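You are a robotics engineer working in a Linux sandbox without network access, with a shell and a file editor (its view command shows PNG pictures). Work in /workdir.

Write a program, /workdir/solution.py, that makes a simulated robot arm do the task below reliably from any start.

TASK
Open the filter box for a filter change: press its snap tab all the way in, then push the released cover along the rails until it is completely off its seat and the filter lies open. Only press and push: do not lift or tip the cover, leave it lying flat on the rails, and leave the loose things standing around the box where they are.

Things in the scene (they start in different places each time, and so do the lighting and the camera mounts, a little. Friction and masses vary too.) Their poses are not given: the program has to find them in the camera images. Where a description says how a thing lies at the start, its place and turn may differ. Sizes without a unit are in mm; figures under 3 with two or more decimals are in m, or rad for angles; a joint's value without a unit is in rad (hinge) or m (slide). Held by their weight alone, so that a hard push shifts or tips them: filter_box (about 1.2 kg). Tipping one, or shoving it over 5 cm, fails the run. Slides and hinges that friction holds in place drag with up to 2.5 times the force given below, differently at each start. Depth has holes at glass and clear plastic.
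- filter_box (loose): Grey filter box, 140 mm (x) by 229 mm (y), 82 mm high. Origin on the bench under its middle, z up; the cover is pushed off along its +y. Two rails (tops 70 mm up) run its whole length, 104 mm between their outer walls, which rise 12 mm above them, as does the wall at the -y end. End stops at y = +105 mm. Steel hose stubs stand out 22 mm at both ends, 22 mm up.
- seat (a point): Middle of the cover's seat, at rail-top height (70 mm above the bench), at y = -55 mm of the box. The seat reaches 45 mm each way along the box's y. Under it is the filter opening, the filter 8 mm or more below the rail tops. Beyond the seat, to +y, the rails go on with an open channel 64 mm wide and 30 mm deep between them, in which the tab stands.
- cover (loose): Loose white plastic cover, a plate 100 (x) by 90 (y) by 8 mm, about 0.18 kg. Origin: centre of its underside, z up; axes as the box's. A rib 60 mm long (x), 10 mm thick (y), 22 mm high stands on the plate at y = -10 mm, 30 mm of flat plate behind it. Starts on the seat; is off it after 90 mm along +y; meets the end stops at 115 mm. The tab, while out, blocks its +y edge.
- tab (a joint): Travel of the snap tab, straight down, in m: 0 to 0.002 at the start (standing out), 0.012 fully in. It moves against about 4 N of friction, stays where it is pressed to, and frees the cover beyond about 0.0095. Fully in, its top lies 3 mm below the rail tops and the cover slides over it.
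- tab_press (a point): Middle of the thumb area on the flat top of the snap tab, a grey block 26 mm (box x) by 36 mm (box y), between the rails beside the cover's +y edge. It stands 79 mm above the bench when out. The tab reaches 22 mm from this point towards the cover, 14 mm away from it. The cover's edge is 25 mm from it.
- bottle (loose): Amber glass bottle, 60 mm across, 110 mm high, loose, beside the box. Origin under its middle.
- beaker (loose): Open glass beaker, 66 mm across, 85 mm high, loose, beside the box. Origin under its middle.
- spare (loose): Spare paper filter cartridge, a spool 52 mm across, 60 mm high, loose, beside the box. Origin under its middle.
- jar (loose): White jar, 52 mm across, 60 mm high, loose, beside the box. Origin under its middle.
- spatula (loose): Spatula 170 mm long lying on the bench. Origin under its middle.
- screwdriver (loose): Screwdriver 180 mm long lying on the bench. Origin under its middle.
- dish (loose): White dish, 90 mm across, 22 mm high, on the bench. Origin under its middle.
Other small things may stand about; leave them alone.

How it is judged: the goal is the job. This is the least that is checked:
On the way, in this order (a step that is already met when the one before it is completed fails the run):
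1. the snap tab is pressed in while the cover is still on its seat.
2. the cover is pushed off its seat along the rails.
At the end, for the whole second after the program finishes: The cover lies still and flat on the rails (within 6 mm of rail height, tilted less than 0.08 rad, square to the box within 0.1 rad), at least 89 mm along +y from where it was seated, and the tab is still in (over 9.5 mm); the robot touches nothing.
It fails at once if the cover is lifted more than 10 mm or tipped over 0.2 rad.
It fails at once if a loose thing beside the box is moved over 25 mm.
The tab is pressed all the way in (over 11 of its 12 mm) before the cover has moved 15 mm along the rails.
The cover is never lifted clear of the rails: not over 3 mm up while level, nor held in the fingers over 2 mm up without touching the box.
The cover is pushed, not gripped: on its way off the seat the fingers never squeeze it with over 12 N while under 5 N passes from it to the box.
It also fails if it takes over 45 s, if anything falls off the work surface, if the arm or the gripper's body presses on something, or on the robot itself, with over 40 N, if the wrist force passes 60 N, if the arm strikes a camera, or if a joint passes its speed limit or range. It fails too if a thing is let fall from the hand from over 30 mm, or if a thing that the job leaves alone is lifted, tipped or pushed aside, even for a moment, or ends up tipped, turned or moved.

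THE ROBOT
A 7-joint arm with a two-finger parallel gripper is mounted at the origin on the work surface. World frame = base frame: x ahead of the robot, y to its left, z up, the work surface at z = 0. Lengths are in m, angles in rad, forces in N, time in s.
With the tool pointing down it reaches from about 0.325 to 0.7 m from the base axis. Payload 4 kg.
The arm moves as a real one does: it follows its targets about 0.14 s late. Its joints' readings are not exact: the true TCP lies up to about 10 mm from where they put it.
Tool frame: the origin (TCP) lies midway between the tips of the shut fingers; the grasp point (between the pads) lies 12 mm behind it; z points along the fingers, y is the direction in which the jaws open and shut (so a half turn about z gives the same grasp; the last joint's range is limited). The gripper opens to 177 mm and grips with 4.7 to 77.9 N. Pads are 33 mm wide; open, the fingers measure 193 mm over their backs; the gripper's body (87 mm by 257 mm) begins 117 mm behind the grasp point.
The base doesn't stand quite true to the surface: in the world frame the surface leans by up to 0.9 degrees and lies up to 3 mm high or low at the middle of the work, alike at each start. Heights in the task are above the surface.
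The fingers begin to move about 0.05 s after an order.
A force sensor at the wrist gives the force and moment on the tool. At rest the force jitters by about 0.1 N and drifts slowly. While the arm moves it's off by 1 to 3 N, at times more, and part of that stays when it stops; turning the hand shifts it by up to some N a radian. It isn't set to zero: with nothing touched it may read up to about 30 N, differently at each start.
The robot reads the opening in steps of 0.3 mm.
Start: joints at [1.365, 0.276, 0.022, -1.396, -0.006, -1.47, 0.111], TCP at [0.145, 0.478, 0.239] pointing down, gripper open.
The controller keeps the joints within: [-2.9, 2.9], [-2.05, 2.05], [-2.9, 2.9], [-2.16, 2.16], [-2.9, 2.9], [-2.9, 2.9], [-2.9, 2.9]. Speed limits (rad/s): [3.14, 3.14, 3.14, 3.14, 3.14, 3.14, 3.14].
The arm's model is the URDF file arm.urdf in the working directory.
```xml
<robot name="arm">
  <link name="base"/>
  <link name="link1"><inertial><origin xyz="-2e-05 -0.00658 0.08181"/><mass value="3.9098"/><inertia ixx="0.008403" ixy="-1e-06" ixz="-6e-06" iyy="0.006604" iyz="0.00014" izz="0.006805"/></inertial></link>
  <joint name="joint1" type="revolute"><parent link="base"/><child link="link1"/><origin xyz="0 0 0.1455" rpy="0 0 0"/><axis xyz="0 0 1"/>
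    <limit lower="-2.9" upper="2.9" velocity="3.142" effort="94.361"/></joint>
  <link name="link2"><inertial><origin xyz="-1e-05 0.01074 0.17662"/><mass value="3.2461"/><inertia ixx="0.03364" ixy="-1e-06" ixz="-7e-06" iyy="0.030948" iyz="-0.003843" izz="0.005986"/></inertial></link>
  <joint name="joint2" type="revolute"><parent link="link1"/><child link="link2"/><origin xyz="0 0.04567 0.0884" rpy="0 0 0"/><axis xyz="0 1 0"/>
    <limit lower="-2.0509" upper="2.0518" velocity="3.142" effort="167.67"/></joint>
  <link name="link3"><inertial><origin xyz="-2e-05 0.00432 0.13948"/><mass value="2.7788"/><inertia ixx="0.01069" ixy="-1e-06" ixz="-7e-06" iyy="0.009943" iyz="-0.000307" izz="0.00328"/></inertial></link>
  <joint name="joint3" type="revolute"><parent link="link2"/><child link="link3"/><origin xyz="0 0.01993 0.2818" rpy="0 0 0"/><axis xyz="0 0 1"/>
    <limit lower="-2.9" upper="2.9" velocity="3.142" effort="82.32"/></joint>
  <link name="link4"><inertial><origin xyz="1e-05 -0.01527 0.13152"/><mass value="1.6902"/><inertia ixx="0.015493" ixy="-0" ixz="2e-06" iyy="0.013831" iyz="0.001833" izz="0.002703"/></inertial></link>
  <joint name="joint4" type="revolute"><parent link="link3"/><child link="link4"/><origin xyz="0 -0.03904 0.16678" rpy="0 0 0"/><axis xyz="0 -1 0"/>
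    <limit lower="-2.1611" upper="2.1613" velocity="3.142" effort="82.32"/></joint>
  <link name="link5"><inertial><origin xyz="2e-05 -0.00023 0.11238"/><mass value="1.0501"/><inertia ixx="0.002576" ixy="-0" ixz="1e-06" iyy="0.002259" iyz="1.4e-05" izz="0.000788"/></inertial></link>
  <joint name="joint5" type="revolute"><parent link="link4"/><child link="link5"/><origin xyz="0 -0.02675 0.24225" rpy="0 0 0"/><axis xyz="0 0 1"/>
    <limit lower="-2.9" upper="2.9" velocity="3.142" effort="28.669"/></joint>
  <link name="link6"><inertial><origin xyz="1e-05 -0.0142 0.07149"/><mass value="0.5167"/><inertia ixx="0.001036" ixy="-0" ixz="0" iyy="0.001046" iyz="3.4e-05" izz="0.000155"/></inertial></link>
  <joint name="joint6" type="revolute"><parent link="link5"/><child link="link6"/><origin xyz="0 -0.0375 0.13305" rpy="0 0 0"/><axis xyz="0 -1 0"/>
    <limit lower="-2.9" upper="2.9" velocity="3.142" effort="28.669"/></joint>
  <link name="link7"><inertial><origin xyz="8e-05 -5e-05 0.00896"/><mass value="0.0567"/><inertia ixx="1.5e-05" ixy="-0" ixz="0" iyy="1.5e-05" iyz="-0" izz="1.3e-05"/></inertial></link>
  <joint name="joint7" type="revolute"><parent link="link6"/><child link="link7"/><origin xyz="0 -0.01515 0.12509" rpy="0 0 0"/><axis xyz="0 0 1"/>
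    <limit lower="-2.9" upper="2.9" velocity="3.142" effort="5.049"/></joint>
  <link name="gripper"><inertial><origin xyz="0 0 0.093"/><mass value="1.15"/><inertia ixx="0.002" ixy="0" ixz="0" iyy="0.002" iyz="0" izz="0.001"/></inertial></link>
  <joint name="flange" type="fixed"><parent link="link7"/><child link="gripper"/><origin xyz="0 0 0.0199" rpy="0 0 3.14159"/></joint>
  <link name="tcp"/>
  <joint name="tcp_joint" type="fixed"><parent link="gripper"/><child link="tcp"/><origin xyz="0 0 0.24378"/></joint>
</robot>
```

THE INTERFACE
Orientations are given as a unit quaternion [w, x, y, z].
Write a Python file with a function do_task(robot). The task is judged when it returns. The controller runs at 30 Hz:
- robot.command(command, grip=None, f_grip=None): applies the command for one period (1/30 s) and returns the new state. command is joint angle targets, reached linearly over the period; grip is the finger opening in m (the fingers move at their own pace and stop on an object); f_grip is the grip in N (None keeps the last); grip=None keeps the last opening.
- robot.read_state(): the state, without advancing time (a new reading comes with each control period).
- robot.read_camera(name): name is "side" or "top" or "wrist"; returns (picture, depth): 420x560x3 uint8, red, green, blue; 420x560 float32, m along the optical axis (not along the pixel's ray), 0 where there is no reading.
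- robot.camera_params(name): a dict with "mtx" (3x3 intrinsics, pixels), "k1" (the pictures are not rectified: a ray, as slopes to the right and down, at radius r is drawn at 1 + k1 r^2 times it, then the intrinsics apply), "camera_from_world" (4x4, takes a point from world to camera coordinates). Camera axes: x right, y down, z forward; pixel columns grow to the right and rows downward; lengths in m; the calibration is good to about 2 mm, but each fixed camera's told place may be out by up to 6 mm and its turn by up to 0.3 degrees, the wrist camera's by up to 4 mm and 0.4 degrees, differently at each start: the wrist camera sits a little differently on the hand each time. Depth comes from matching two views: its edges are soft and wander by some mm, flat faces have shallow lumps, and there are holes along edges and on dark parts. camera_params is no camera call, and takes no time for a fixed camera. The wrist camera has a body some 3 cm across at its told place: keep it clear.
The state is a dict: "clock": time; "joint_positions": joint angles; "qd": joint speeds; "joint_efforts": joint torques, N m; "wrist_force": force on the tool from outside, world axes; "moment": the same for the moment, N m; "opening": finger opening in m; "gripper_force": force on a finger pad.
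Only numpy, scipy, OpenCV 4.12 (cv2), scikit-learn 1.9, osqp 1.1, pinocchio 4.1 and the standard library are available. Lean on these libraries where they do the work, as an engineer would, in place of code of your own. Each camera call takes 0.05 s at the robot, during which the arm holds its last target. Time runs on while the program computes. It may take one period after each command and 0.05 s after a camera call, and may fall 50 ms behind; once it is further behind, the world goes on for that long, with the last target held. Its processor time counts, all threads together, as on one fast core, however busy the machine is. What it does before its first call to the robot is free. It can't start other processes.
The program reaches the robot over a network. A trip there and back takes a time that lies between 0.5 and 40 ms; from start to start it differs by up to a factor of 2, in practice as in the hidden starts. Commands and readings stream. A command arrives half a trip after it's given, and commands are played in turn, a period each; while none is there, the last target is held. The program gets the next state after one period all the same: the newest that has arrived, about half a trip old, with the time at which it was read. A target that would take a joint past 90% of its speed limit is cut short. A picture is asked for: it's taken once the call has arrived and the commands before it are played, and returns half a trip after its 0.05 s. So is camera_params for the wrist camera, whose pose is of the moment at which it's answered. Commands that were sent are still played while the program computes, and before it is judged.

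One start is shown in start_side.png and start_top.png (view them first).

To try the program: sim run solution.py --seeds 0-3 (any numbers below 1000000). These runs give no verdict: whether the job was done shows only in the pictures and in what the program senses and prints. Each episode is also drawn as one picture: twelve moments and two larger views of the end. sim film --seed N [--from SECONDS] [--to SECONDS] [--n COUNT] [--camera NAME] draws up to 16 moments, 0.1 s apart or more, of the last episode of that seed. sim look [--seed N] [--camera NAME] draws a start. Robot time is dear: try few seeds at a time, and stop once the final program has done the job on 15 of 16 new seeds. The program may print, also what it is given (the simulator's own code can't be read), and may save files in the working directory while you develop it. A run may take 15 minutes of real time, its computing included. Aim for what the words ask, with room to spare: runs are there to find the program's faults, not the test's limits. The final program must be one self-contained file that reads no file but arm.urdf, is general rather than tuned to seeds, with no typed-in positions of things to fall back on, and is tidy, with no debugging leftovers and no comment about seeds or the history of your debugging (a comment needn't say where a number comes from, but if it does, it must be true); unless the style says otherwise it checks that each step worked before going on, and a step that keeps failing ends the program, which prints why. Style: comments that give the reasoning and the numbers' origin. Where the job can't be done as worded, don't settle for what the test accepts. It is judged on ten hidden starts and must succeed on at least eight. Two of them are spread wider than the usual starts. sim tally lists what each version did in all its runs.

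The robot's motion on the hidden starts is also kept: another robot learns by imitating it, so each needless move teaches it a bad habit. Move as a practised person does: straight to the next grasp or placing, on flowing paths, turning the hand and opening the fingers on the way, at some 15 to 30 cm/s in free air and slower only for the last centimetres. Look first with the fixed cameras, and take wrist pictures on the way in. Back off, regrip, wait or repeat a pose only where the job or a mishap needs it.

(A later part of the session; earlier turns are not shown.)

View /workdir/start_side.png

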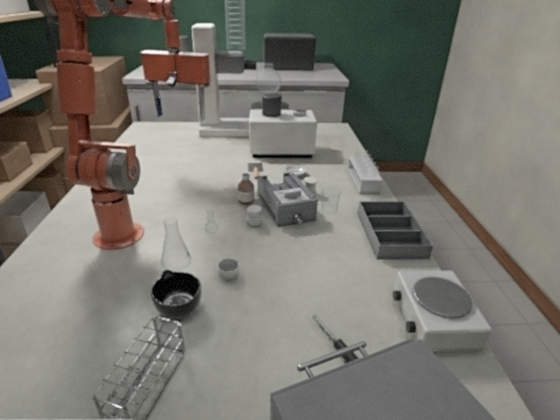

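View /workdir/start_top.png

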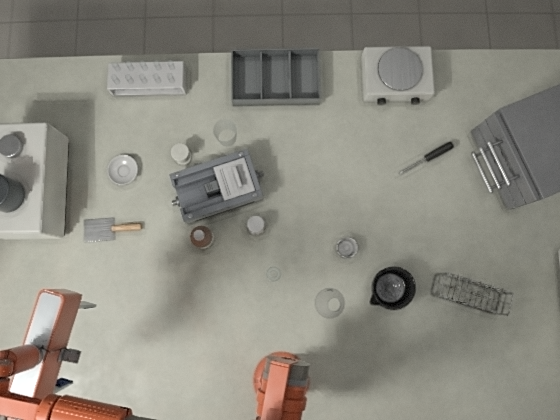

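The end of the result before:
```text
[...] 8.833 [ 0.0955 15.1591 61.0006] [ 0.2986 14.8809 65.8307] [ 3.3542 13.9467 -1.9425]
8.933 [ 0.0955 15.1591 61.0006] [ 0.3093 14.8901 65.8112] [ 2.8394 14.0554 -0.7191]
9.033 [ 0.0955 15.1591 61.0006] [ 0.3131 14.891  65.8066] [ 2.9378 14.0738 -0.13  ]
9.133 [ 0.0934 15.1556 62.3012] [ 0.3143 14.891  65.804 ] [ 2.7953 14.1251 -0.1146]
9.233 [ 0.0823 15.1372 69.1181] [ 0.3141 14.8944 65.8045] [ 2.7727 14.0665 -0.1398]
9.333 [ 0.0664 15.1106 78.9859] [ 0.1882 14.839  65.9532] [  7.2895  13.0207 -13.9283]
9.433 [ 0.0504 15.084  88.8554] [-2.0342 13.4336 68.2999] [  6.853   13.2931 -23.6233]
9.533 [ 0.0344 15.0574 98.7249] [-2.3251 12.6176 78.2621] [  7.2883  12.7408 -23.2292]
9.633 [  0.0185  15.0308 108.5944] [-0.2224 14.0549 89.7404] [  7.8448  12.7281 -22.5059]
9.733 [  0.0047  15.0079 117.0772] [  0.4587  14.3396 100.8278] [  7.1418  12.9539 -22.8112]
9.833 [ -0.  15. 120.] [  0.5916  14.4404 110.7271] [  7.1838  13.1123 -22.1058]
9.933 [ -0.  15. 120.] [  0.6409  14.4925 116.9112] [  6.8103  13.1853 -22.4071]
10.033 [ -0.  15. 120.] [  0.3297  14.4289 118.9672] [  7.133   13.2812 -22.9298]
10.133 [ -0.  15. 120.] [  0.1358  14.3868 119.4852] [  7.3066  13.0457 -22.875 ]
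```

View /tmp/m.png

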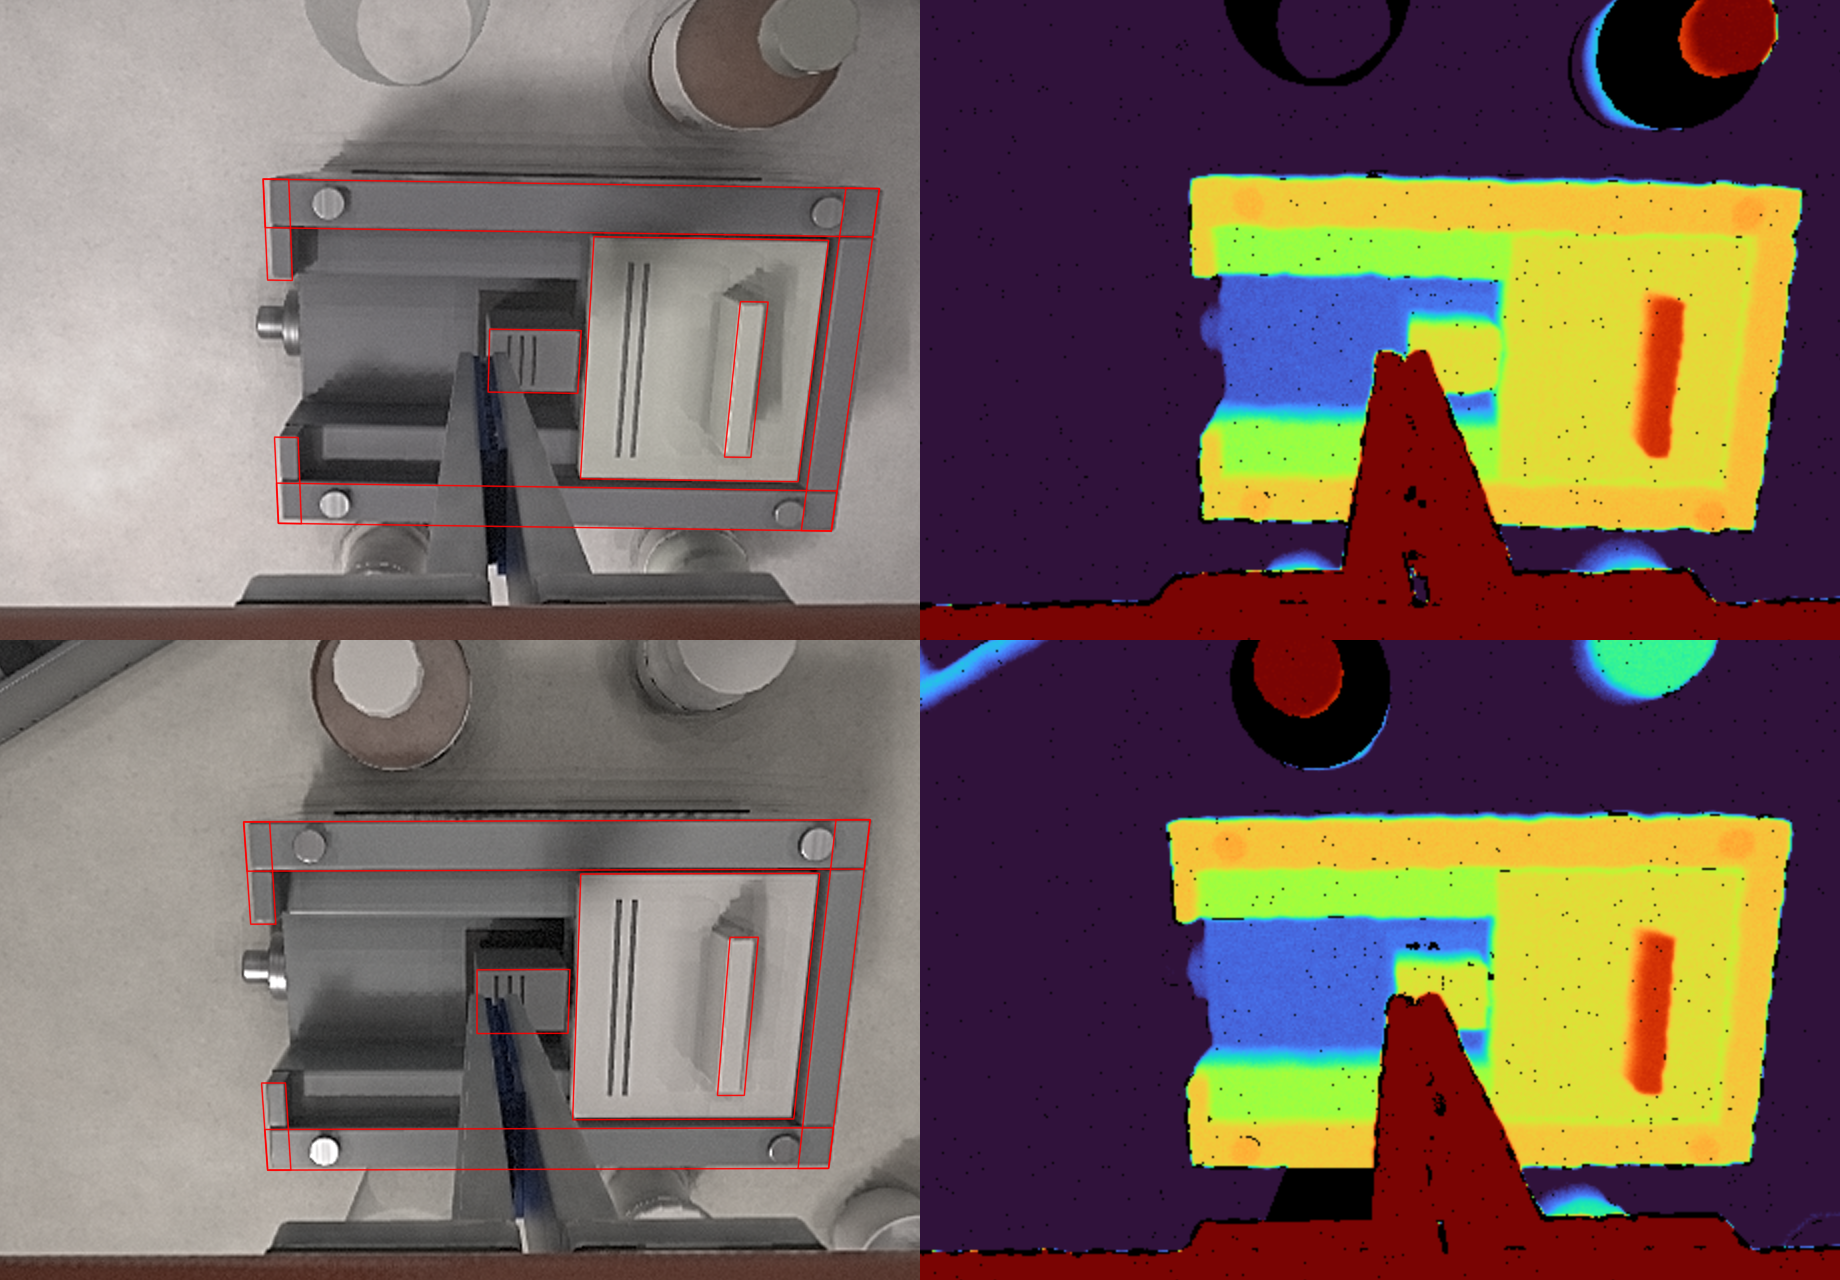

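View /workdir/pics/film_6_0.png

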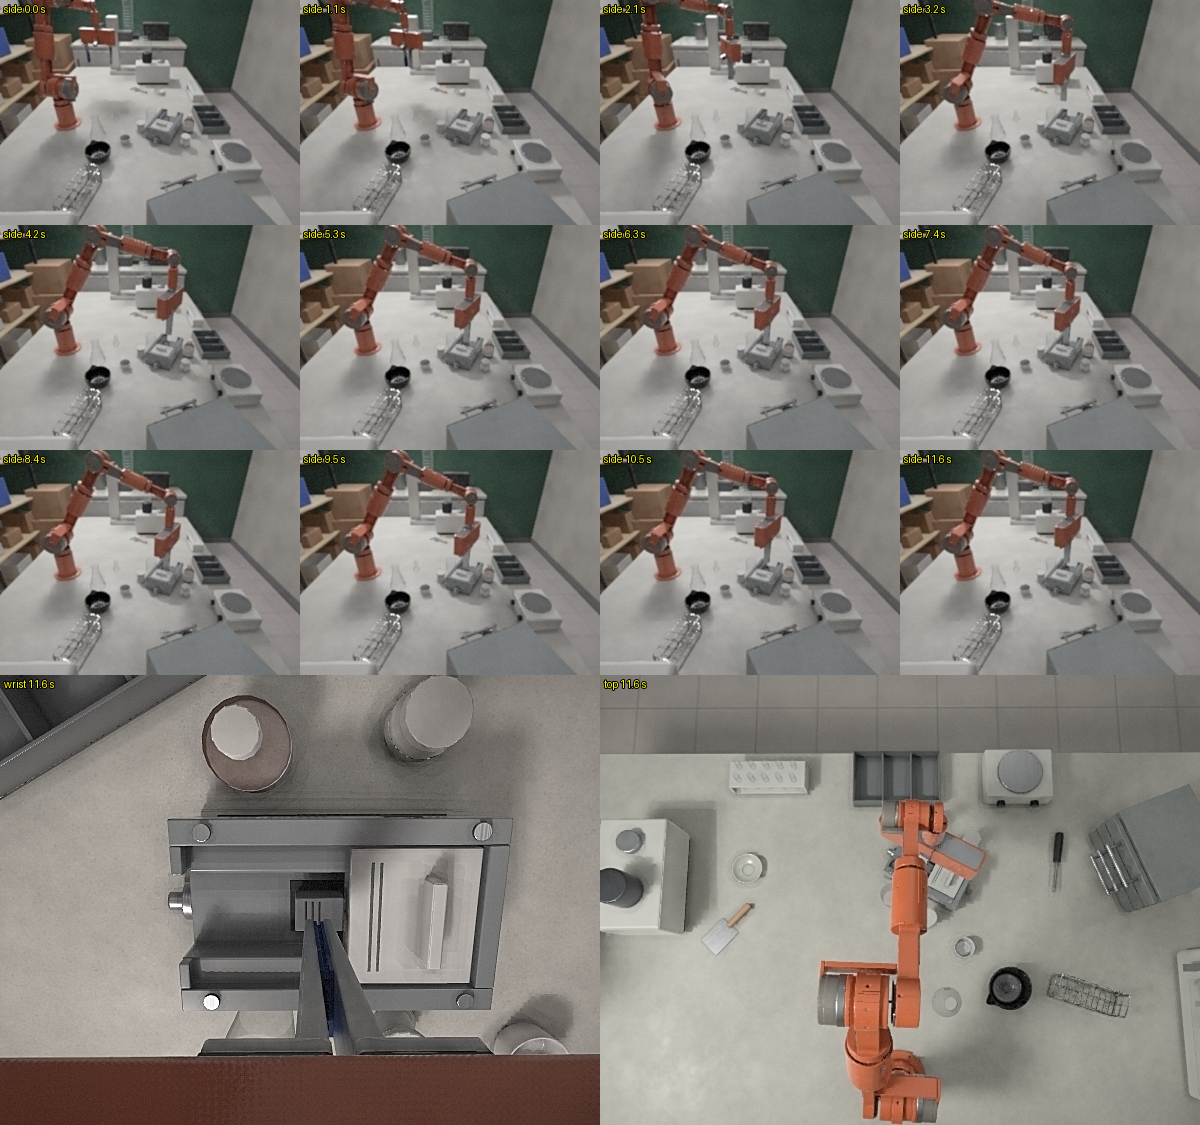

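```bash
cd /workdir; cat > solution.py <<'E'
"""Open the filter box: press the snap tab in, then push the cover off its seat.

The top camera finds the box, and a wrist picture taken on the way in places it
relative to the fingers. The shut fingers then serve as one thumb: they press
the tab to its stop, hop over the cover's rib and push the rib from behind.
Nothing is gripped. The press is checked by touch and the push by sight.

Positions on the box are in its own frame: origin on the bench under its middle,
z up, y the way the cover slides.
"""
from dataclasses import dataclass

import cv2
import numpy as np
import pinocchio as pin
from scipy.interpolate import BSpline
from scipy.optimize import least_squares
from scipy.spatial.transform import Rotation

MM = 1e-3
DT = 1 / 30                 # control period
UP = np.array([0.0, 0.0, 1.0])
ATTEMPTS = 3                # tries at a step before the program gives up

# The box, from the task's description.
TAB_Y = 15 * MM             # seat at -55, cover's edge 45 on, thumb area 25 further
TAB_OUT_Z = 79 * MM
TAB_IN_Z = 67 * MM          # 12 mm of travel
PLATE_TOP_Z = 78 * MM       # 8 mm plate on rails 70 mm up
RIB_Y = -65 * MM            # middle of the seated cover's rib
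RIB_TOP_Z = 100 * MM
OFF_SEAT = 90 * MM          # slide that uncovers the seat; the end stops are at 115

# The same sizes as solid blocks (x, y and z ranges in mm) to fit to depth. The
# back wall's inner face and the end stops' size are read off wrist pictures. The
# body runs on below the bench so that its underside attracts no points.
HOUSING = [(-70, 70, -114.5, 114.5, -50, 40),                                 # body
           (32, 70, -114.5, 114.5, 0, 70), (-70, -32, -114.5, 114.5, 0, 70),  # rails
           (52, 70, -114.5, 114.5, 0, 82), (-70, -52, -114.5, 114.5, 0, 82),  # side walls
           (32, 70, 105, 114.5, 0, 82), (-70, -32, 105, 114.5, 0, 82),        # end stops
           (-70, 70, -114.5, -102, 0, 82),                                    # back wall
           (-70, 70, -114.5, -10, 0, 62),                                     # filter
           (-13, 13, -7, 29, 0, 78)]                                          # tab
COVER = [(-50, 50, -100, -10, 70, 78), (-30, 30, -70, -60, 70, 100)]          # plate, rib
RANGES = np.reshape(HOUSING + COVER, (-1, 3, 2)) * MM
CENTRES, HALVES = RANGES.mean(2), np.ptp(RANGES, axis=2) / 2

# Fingertip positions.
FINGER = 8 * MM             # one finger's thickness: (193 over the backs - 177 opening) / 2
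BEHIND_RIB_Y = RIB_Y - 5 * MM - FINGER   # where a finger's back meets the seated rib
LOOK_Z = 145 * MM           # the whole box is in view, and the 110 mm bottle is well below
HOP_Z = RIB_TOP_Z + 20 * MM
PUSH_Z = 86 * MM            # low on the rib so as not to tip it, yet above the 82 mm walls
SLIDE_GOAL = 103 * MM       # midway between off the seat and the end stops

# Speeds (m/s) and acceleration (m/s^2).
TRAVEL_SPEED = 0.28
NEAR_SPEED = 0.18           # free air just above the box
LOOK_SPEED = 0.09           # slow enough that 10 ms of doubt in a picture's time is under 1 mm
TOUCH_SPEED = 0.025
BOTTOM_SPEED = 0.008        # 0.14 s of lag at the arm's measured 5 N/mm adds only some 6 N
PUSH_SPEED = 0.08           # a cover let go at this speed coasts about 1 mm
ACCEL = 0.6

# Forces (N).
GRIP_FORCE = 10.0           # only has to keep the fingers together
TOUCH_FORCE = 2.5           # under the tab's 4 N of friction
BOTTOM_FORCE = 15.0         # well over its worst friction, 2.5 x 4 N
JAM_FORCE = 6.0             # the 1.8 N cover drags with less than its weight; 3 N sensor error

# A wrist picture is exposed this long before the reading that follows it
# (measured by comparing pictures taken in motion and at rest).
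PICTURE_AGE = 0.045


class Abort(Exception):
    """A step failed for good; the message says why."""


# ---------------------------------------------------------------- geometry

@dataclass
class Frame:
    R: np.ndarray
    origin: np.ndarray

    def to_world(self, p):
        return np.asarray(p) @ self.R.T + self.origin

    def to_local(self, p):
        return (np.asarray(p) - self.origin) @ self.R

    @property
    def yaw(self):
        return np.arctan2(self.R[1, 0], self.R[0, 0])


def turn(yaw):
    return pin.exp3(yaw * UP)


def timed_path(corners, speed, v_start, v_end):
    """Round a polyline into a smooth curve and sample it once per period.

    Returns the points and the share of the way done at each.
    """
    degree = min(2, len(corners) - 1)
    knots = np.r_[[0] * degree, np.linspace(0, 1, len(corners) - degree + 1), [1] * degree]
    curve = BSpline(knots, np.array(corners), degree)(np.linspace(0, 1, 400))
    chords = np.diff(curve, axis=0)
    ds = np.linalg.norm(chords, axis=1)
    s = np.r_[0, np.cumsum(ds)]
    curvature = np.linalg.norm(np.diff(chords / ds[:, None], axis=0), axis=1) / ds[1:]
    # Squared speed: capped in the bends, then by speeding up and by braking.
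    v2 = np.r_[v_start ** 2, np.minimum(speed ** 2, ACCEL / (curvature + 1e-9)), v_end ** 2]
    ramp = 2 * ACCEL * s
    v2 = np.minimum(np.minimum.accumulate(v2 - ramp) + ramp,
                    np.minimum.accumulate((v2 + ramp)[::-1])[::-1] - ramp)
    v = np.sqrt(np.maximum(v2, 0))
    t = np.r_[0, np.cumsum(2 * ds / (v[1:] + v[:-1]))]
    ticks = np.linspace(0, t[-1], max(round(t[-1] / DT), 1) + 1)[1:]
    points = np.column_stack([np.interp(ticks, t, c) for c in curve.T])
    return points, np.interp(ticks, t, s) / s[-1]


# ---------------------------------------------------------------- arm

class Arm:
    """Streams fingertip targets, with the tool pointing down and the fingers shut."""

    # Joint 3 stays put: six joints suffice, and the elbow then stays up.
    MOVING = [0, 1, 3, 4, 5, 6]

    def __init__(self, robot, model):
        self.robot, self.model, self.data = robot, model, model.createData()
        self.tcp_id = model.getFrameId("tcp")
        self.state = robot.read_state()
        self.q = np.array(self.state["joint_positions"])
        tool = self.tool(self.q)
        self.target, self.yaw = tool.origin, tool.yaw

    def tool(self, q):
        pin.framesForwardKinematics(self.model, self.data, np.asarray(q))
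        pose = self.data.oMf[self.tcp_id]
        return Frame(pose.rotation.copy(), pose.translation.copy())

    @property
    def tip(self):
        return self.tool(self.state["joint_positions"]).origin

    @property
    def force(self):
        return np.array(self.state["wrist_force"])

    def step(self, target):
        """Command one period. Targets lie close together, so three Newton steps solve it."""
        R = turn(self.yaw) @ np.diag([1.0, -1.0, -1.0])
        q = self.q.copy()
        for _ in range(3):
            tool = self.tool(q)
            error = np.r_[target - tool.origin, pin.log3(R @ tool.R.T)]
            J = pin.computeFrameJacobian(self.model, self.data, q, self.tcp_id,
                                         pin.LOCAL_WORLD_ALIGNED)[:, self.MOVING]
            q[self.MOVING] += J.T @ np.linalg.solve(J @ J.T + 1e-5 * np.eye(6), error)
        if (np.linalg.norm(error) > 1 * MM or (np.abs(q) > self.model.upperPositionLimit).any()
                or (np.abs(q - self.q) > 0.8 * self.model.velocityLimit * DT).any()):
            raise Abort("the path leaves the arm's reach")
        self.q, self.target = q, target
        self.state = self.robot.command(q, grip=0.0, f_grip=GRIP_FORCE)

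    def follow(self, corners, speed, v_start=0.0, v_end=0.0, yaw=None, stop=None):
        """Sweep past the corners to the last one, turning on the way; end early on stop()."""
        yaws = [self.yaw, self.yaw if yaw is None else yaw]
        for point, done in zip(*timed_path([self.target, *corners], speed, v_start, v_end)):
            self.yaw = np.interp(done, [0, 1], yaws)
            self.step(point)
            if stop and stop():
                return


# ---------------------------------------------------------------- sight

class Camera:
    """Turns depth pictures into points, in the frame that `mount` is given in."""

    def __init__(self, params, stride):
        self.stride = stride
        v, u = np.mgrid[0:420:stride, 0:560:stride]
        pixels = np.stack([u, v], -1).reshape(-1, 1, 2).astype(float)
        slopes = cv2.undistortPoints(pixels, params["mtx"], np.array([params["k1"], 0, 0, 0]))
        self.rays = np.c_[slopes.reshape(-1, 2), np.ones(u.size)]
        pose = np.linalg.inv(params["camera_from_world"])
        self.mount = Frame(pose[:3, :3], pose[:3, 3])

    def points(self, depth):
        d = depth[::self.stride, ::self.stride].ravel()
        return self.mount.to_world((self.rays * d[:, None])[d > 0])


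def within(p, x, y, z):
    """The points inside the given ranges (mm)."""
    low, high = np.transpose([x, y, z]) * MM
    return p[((p > low) & (p < high)).all(1)]


def fit_bench(points):
    """The bench's plane, which leans a little; a narrowing band sheds what lies on it."""
    p = points[np.abs(points[:, 2]) < 30 * MM][::5]
    A = np.c_[p[:, :2], np.ones(len(p))]
    keep = np.ones(len(p), bool)
    for band in (12 * MM, 8 * MM, 6 * MM, 6 * MM):
        plane = np.linalg.lstsq(A[keep], p[keep, 2], rcond=None)[0]
        keep = np.abs(A @ plane - p[:, 2]) < band
    tilt = Rotation.align_vectors([[-plane[0], -plane[1], 1.0]], [UP])[0]
    return Frame(tilt.as_matrix(), plane[2] * UP)


def search_box(points):
    """Match the box's height map at every place and turn; returns pose and correlation."""
    cell = 6 * MM           # two pixels of the top camera
    n = 25                  # half the template, in cells: the box and a rim of bench
    x, y = (150, 900), (-550, 550)      # the arm's reach plus that half template
    points = within(points, x, y, (-50, 400))
    bench = fit_bench(points)
    p = bench.to_local(points)
    edges = [np.arange(low * MM, high * MM, cell) for low, high in (x, y)]
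    count = np.histogram2d(p[:, 0], p[:, 1], edges)[0]
    total = np.histogram2d(p[:, 0], p[:, 1], edges, weights=np.clip(p[:, 2], 0, 0.15))[0]
    heights = np.float32(total / np.maximum(count, 1))

    grid = np.stack(np.mgrid[-n:n + 1, -n:n + 1], -1) * cell
    covered = (np.abs(grid[:, :, None] - CENTRES[:, :2]) <= HALVES[:, :2]).all(-1)
    model = np.float32((covered * RANGES[:, 2, 1]).max(-1))
    matches = []
    for degrees in range(0, 360, 6):
        template = cv2.warpAffine(model, cv2.getRotationMatrix2D((n, n), degrees, 1), model.shape)
        scores = cv2.matchTemplate(heights, template, cv2.TM_CCOEFF_NORMED)
        _, score, _, (j, i) = cv2.minMaxLoc(scores)
        matches.append((score, degrees, i, j))
    score, degrees, i, j = max(matches)
    middle = [edges[0][i + n] + cell / 2, edges[1][j + n] + cell / 2, 0]
    return Frame(bench.R @ turn(np.radians(degrees)), bench.to_world(middle)), score


def surface_distance(p, slide):
    """Signed distance from points to the block model, its cover slid along y."""
    centres = CENTRES.copy()
    centres[-len(COVER):, 1] += slide
    d = np.abs(p.T[:, None, :] - centres.T[:, :, None]) - HALVES.T[:, :, None]
    return (np.linalg.norm(np.maximum(d, 0), axis=0) + np.minimum(d.max(0), 0)).min(0)


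def fit_box(points, guess, slide=0.0):
    """Refine the box's place and turn; returns the pose and the median misfit.

    Fitting the whole surface averages out the wandering depth edges, and the
    robust loss discounts the neighbours that reach into the crop.
    """
    p = within(guess.to_local(points), (-90, 90), (-135, 135), (30, 115))
    if len(p) < 500:
        return guess, np.inf
    # A thousand points keep the fit short enough to do in mid-motion.
    p = p[np.random.default_rng(0).permutation(len(p))[:1000]]
    fit = least_squares(lambda x: surface_distance((p - x[:3]) @ turn(x[3]), slide), np.zeros(4),
                        loss="soft_l1", f_scale=2 * MM, x_scale=[1, 1, 1, 10],
                        ftol=1e-3, gtol=None, max_nfev=15)
    box = Frame(guess.R @ turn(fit.x[3]), guess.to_world(fit.x[:3]))
    return box, np.median(np.abs(fit.fun))


def cover_slide(p):
    """How far the cover is from its seat, by its rib: nothing else on the box is as high."""
    rib = within(p, (-30, 30), (-100, 80), (93, 112))
    return np.median(rib[:, 1]) - RIB_Y if len(rib) > 10 else np.nan


def top_height(p, x, y):
    """Height of the box's top over a patch (mm ranges); NaN if it is hidden."""
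    patch = within(p, x, y, (50, 112))
    return np.median(patch[:, 2]) if len(patch) > 5 else np.nan


def find_box(robot):
    """The box as the top camera sees it: good to a centimetre or two at the fingers."""
    camera = Camera(robot.camera_params("top"), stride=1)
    for _ in range(ATTEMPTS):
        points = camera.points(robot.read_camera("top")[1])
        guess, score = search_box(points)
        if score > 0.65:    # the box scores about 0.85
            return fit_box(points, guess)[0]
    raise Abort("the top camera does not show the filter box")


@dataclass
class View:
    box: Frame
    points: np.ndarray      # in the box's frame
    slide: float


class WristEye:
    """Places the box relative to the fingers, which cancels the arm's own error."""

    def __init__(self, robot, arm):
        self.robot, self.arm = robot, arm
        # The arm is still at rest, so the told pose gives the mount on the hand.
        self.camera = Camera(robot.camera_params("wrist"), stride=3)
        tool, told = arm.tool(arm.q), self.camera.mount
        self.camera.mount = Frame(tool.R.T @ told.R, tool.to_local(told.origin))

    def scan(self):
        """World points of what lies beyond the fingertips. The arm may be moving."""
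        before = self.robot.read_state()
        p = self.camera.points(self.robot.read_camera("wrist")[1])
        after = self.robot.read_state()
        late = min(1.0, PICTURE_AGE / max(after["clock"] - before["clock"], PICTURE_AGE))
        q = late * np.array(before["joint_positions"]) + (1 - late) * np.array(after["joint_positions"])
        # The shut fingers are truly centred on the tool's y = 0. Where they seem
        # to be instead is the mount's error along the push, the way that matters.
        fingers = within(p, (5, 25), (-20, 20), (-60, -5))
        if len(fingers) > 30:
            p[:, 1] -= np.percentile(fingers[:, 1], [10, 90]).mean()
        return self.arm.tool(q).to_world(p[p[:, 2] > 10 * MM])

    def look(self, box):
        for _ in range(ATTEMPTS):
            points = self.scan()
            slide = cover_slide(box.to_local(points))
            if np.isnan(slide):
                continue
            # Against a rough pose a small slide may be just that pose's error.
            fitted, misfit = fit_box(points, box, slide if slide > 30 * MM else 0.0)
            p = fitted.to_local(points)
            slide = cover_slide(p)
            if misfit < 2 * MM and np.isfinite(slide):  # a good fit leaves under 1 mm
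                return View(fitted, p, slide)
        raise Abort("the wrist camera does not show the box and its cover")


# ---------------------------------------------------------------- the job

def approach(arm, box):
    """Swoop to the look point above the tab, turning the hand and shutting the fingers."""
    # The jaws' axis goes along the rails: the fingertips are then narrow (16 mm)
    # beside the cover's edge, and a finger's flat back faces the rib. Of the two
    # such turns take the one nearer the arm's bearing, which spares the last joint.
    bearing = np.arctan2(box.origin[1], box.origin[0])
    yaw = bearing + (box.yaw - bearing + np.pi / 2) % np.pi - np.pi / 2
    above = box.to_world([0, TAB_Y, LOOK_Z])
    back = (arm.target - above) * [1, 1, 0]
    back /= np.linalg.norm(back)
    # Arrive on a slope aimed at the tab, so that the descent carries straight on.
    look_point = above + 25 * MM * back
    arm.follow([look_point + 65 * MM * (back + UP), look_point], TRAVEL_SPEED,
               v_end=LOOK_SPEED, yaw=yaw)
    for _ in range(round(2.0 / DT)):
        if arm.state["opening"] < 3 * MM:
            return
        arm.step(arm.target)
    raise Abort("the fingers do not shut")


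def press_tab(arm, box, v_start):
    """Press until the tab bottoms out. Returns the fingertip's height there, or None."""
    # The 7 mm of clearance cover the wrist camera's error in height.
    arm.follow(box.to_world([[0, TAB_Y, TAB_OUT_Z + 40 * MM], [0, TAB_Y, TAB_OUT_Z + 7 * MM]]),
               LOOK_SPEED, v_start=v_start, v_end=TOUCH_SPEED)
    zero, touch_z = arm.force, None
    # 15 mm past the stop allows for the arm's give and that same error.
    while (z := box.to_local(arm.target)[2]) > TAB_IN_Z - 15 * MM:
        speed = np.interp(z, [TAB_IN_Z - 1 * MM, TAB_IN_Z + 5 * MM], [BOTTOM_SPEED, TOUCH_SPEED])
        arm.step(arm.target - box.R[:, 2] * speed * DT)
        load, tip_z = (arm.force - zero)[2], box.to_local(arm.tip)[2]
        if load < TOUCH_FORCE:
            touch_z = tip_z
        if load > BOTTOM_FORCE:
            # A tab gives way for 10 to 12 mm and then stops at its known height;
            # the cover or a rail would not give way at all.
            travel = 0.0 if touch_z is None else touch_z - tip_z
            print(f"press: gave way for {travel / MM:.1f} mm, stopped {tip_z / MM:.1f} mm up")
            return tip_z if travel > 8.5 * MM and abs(tip_z - TAB_IN_Z) < 6 * MM else None
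    print("press: met no stop")
    return None


def release_cover(arm, eye, view):
    """Get the tab fully in. Returns the view to push by."""
    for attempt in range(ATTEMPTS):
        box = view.box
        stop_z = press_tab(arm, box, v_start=0.0 if attempt else LOOK_SPEED)
        if stop_z is not None:
            # The stop's known height is a better datum than the camera's.
            return View(Frame(box.R, box.to_world((stop_z - TAB_IN_Z) * UP)), view.points, view.slide)
        # The feel was wrong: rise and see whether the tab is in nonetheless.
        arm.follow([box.to_world([0, TAB_Y, LOOK_Z])], NEAR_SPEED)
        view = eye.look(box)
        if top_height(view.points, (-9, 9), (-2, 24)) < TAB_IN_Z + 1 * MM:
            return view
    raise Abort("the snap tab does not go all the way in")


def push_cover(arm, view):
    """Loop over the rib, push it along the rails, and back away up to look height."""
    box = view.box
    y = box.to_local(arm.target)[1]
    contact_y = BEHIND_RIB_Y + view.slide
    # The fingers come down 20 mm behind the rib and level out 6 mm short of it.
    loop = [[0, contact_y - 20 * MM, HOP_Z], [0, contact_y - 20 * MM, PUSH_Z],
            [0, contact_y - 6 * MM, PUSH_Z]]
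    if box.to_local(arm.target)[2] < HOP_Z:
        loop.insert(0, [0, y, HOP_Z])
    arm.follow(box.to_world(loop), NEAR_SPEED, v_end=PUSH_SPEED)

    # A jammed cover would drag the loose box along, so stop at any real resistance.
    zero = arm.force
    arm.follow([box.to_world([0, BEHIND_RIB_Y + SLIDE_GOAL, PUSH_Z])], PUSH_SPEED,
               v_start=PUSH_SPEED, stop=lambda: (zero - arm.force) @ box.R[:, 1] > JAM_FORCE)

    # Leave the rib backwards before rising, or the finger's friction could lift it.
    y = box.to_local(arm.target)[1] - 18 * MM
    arm.follow(box.to_world([[0, y, PUSH_Z], [0, y, LOOK_Z]]), NEAR_SPEED)


def slide_cover_off(arm, eye, view):
    """Push until the wrist camera shows the cover clear of its seat and lying flat."""
    for _ in range(ATTEMPTS):
        push_cover(arm, view)
        view = eye.look(view.box)
        print(f"push: the cover is {view.slide / MM:.1f} mm from its seat")
        # The plate on both sides of the rib, ahead of it and behind it.
        for x in ((-46, -34), (34, 46)):
            for y in ((-95, -70), (-40, -15)):
                z = top_height(view.points, x, np.add(y, view.slide / MM))
                if abs(z - PLATE_TOP_Z) > 4 * MM:
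                    raise Abort("the cover does not lie flat on the rails")
        if view.slide > OFF_SEAT + 4 * MM:      # 4 mm for the error of this measurement
            return
    raise Abort("the cover does not slide off its seat")


def do_task(robot):
    cv2.setNumThreads(1)    # the time of all threads counts, so more of them gain nothing
    model = pin.buildModelFromUrdf("arm.urdf")
    arm = Arm(robot, model)
    try:
        eye = WristEye(robot, arm)
        box = find_box(robot)
        approach(arm, box)
        view = release_cover(arm, eye, eye.look(box))
        slide_cover_off(arm, eye, view)
        print("done: the filter lies open")
    except Abort as why:
        print(f"stopped: {why}")
E
cat > dev/wrap.py <<'E'

_inner=do_task
def do_task(r):
    robot=Rec(r);views=[]
    look=WristEye.look
    def spy(s,box):
        t=time.process_time();v=look(s,box);views.append((v.box.R,v.box.origin,v.slide,len(robot.log)))
        print('look: shift',np.round(box.to_local(v.box.origin)*1e3,1),'dyaw',round(np.degrees(v.box.yaw-box.yaw),2),'slide',round(v.slide*1e3,1),'cpu',round(time.process_time()-t,3),'box',np.round(v.box.origin,3),round(np.degrees(v.box.yaw)));return v
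    WristEye.look=spy
    _inner(robot)
    for i in range(12): robot.command(robot.log[-1][0])
    robot.read_camera('wrist');robot.read_camera('top')
    robot.save('r',views=views)
E
cat solution.py dev/rec.py dev/wrap.py > dev/run.py; sim run dev/run.py --seeds 2-3
```

```text
seed 2: ran (10.61 s, 0.2 s of it while the program computed)
  peaks (forces smoothed over 0.04 s; joint_speed as a share of its limit): {'wrist_N': 18.39, 'joint_speed': 0.21}
  printed:
    look: shift [-11.1 -14.   -3.8] dyaw -1.23 slide 2.8 cpu 0.063 box [ 0.57  -0.093  0.001] -24
    press: gave way for 11.1 mm, stopped 68.4 mm up
    look: shift [-1.1  1.5 -1.8] dyaw 0.05 slide 100.8 cpu 0.033 box [ 0.569 -0.091  0.   ] -24
    push: the cover is 100.8 mm from its seat
    done: the filter lies open
    data/r_1799219922888612867.pkl
seed 3: ran (10.86 s, 0.11 s of it while the program computed)
  peaks (forces smoothed over 0.04 s; joint_speed as a share of its limit): {'wrist_N': 17.54, 'joint_speed': 0.21}
  printed:
    look: shift [-6.  -0.9  2.5] dyaw -0.67 slide 1.8 cpu 0.049 box [ 0.587 -0.09   0.004] 4
    press: gave way for 11.4 mm, stopped 65.5 mm up
    look: shift [-1.1  1.7  1.3] dyaw -0.15 slide 101.8 cpu 0.03 box [ 0.586 -0.089  0.003] 4
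    push: the cover is 101.8 mm from its seat
    done: the filter lies open
    data/r_1799219922063960958.pkl
seed 2 drawn, picture: /workdir/pics/film_8_2.png
seed 3 drawn, picture: /workdir/pics/film_8_3.png
2 run
```

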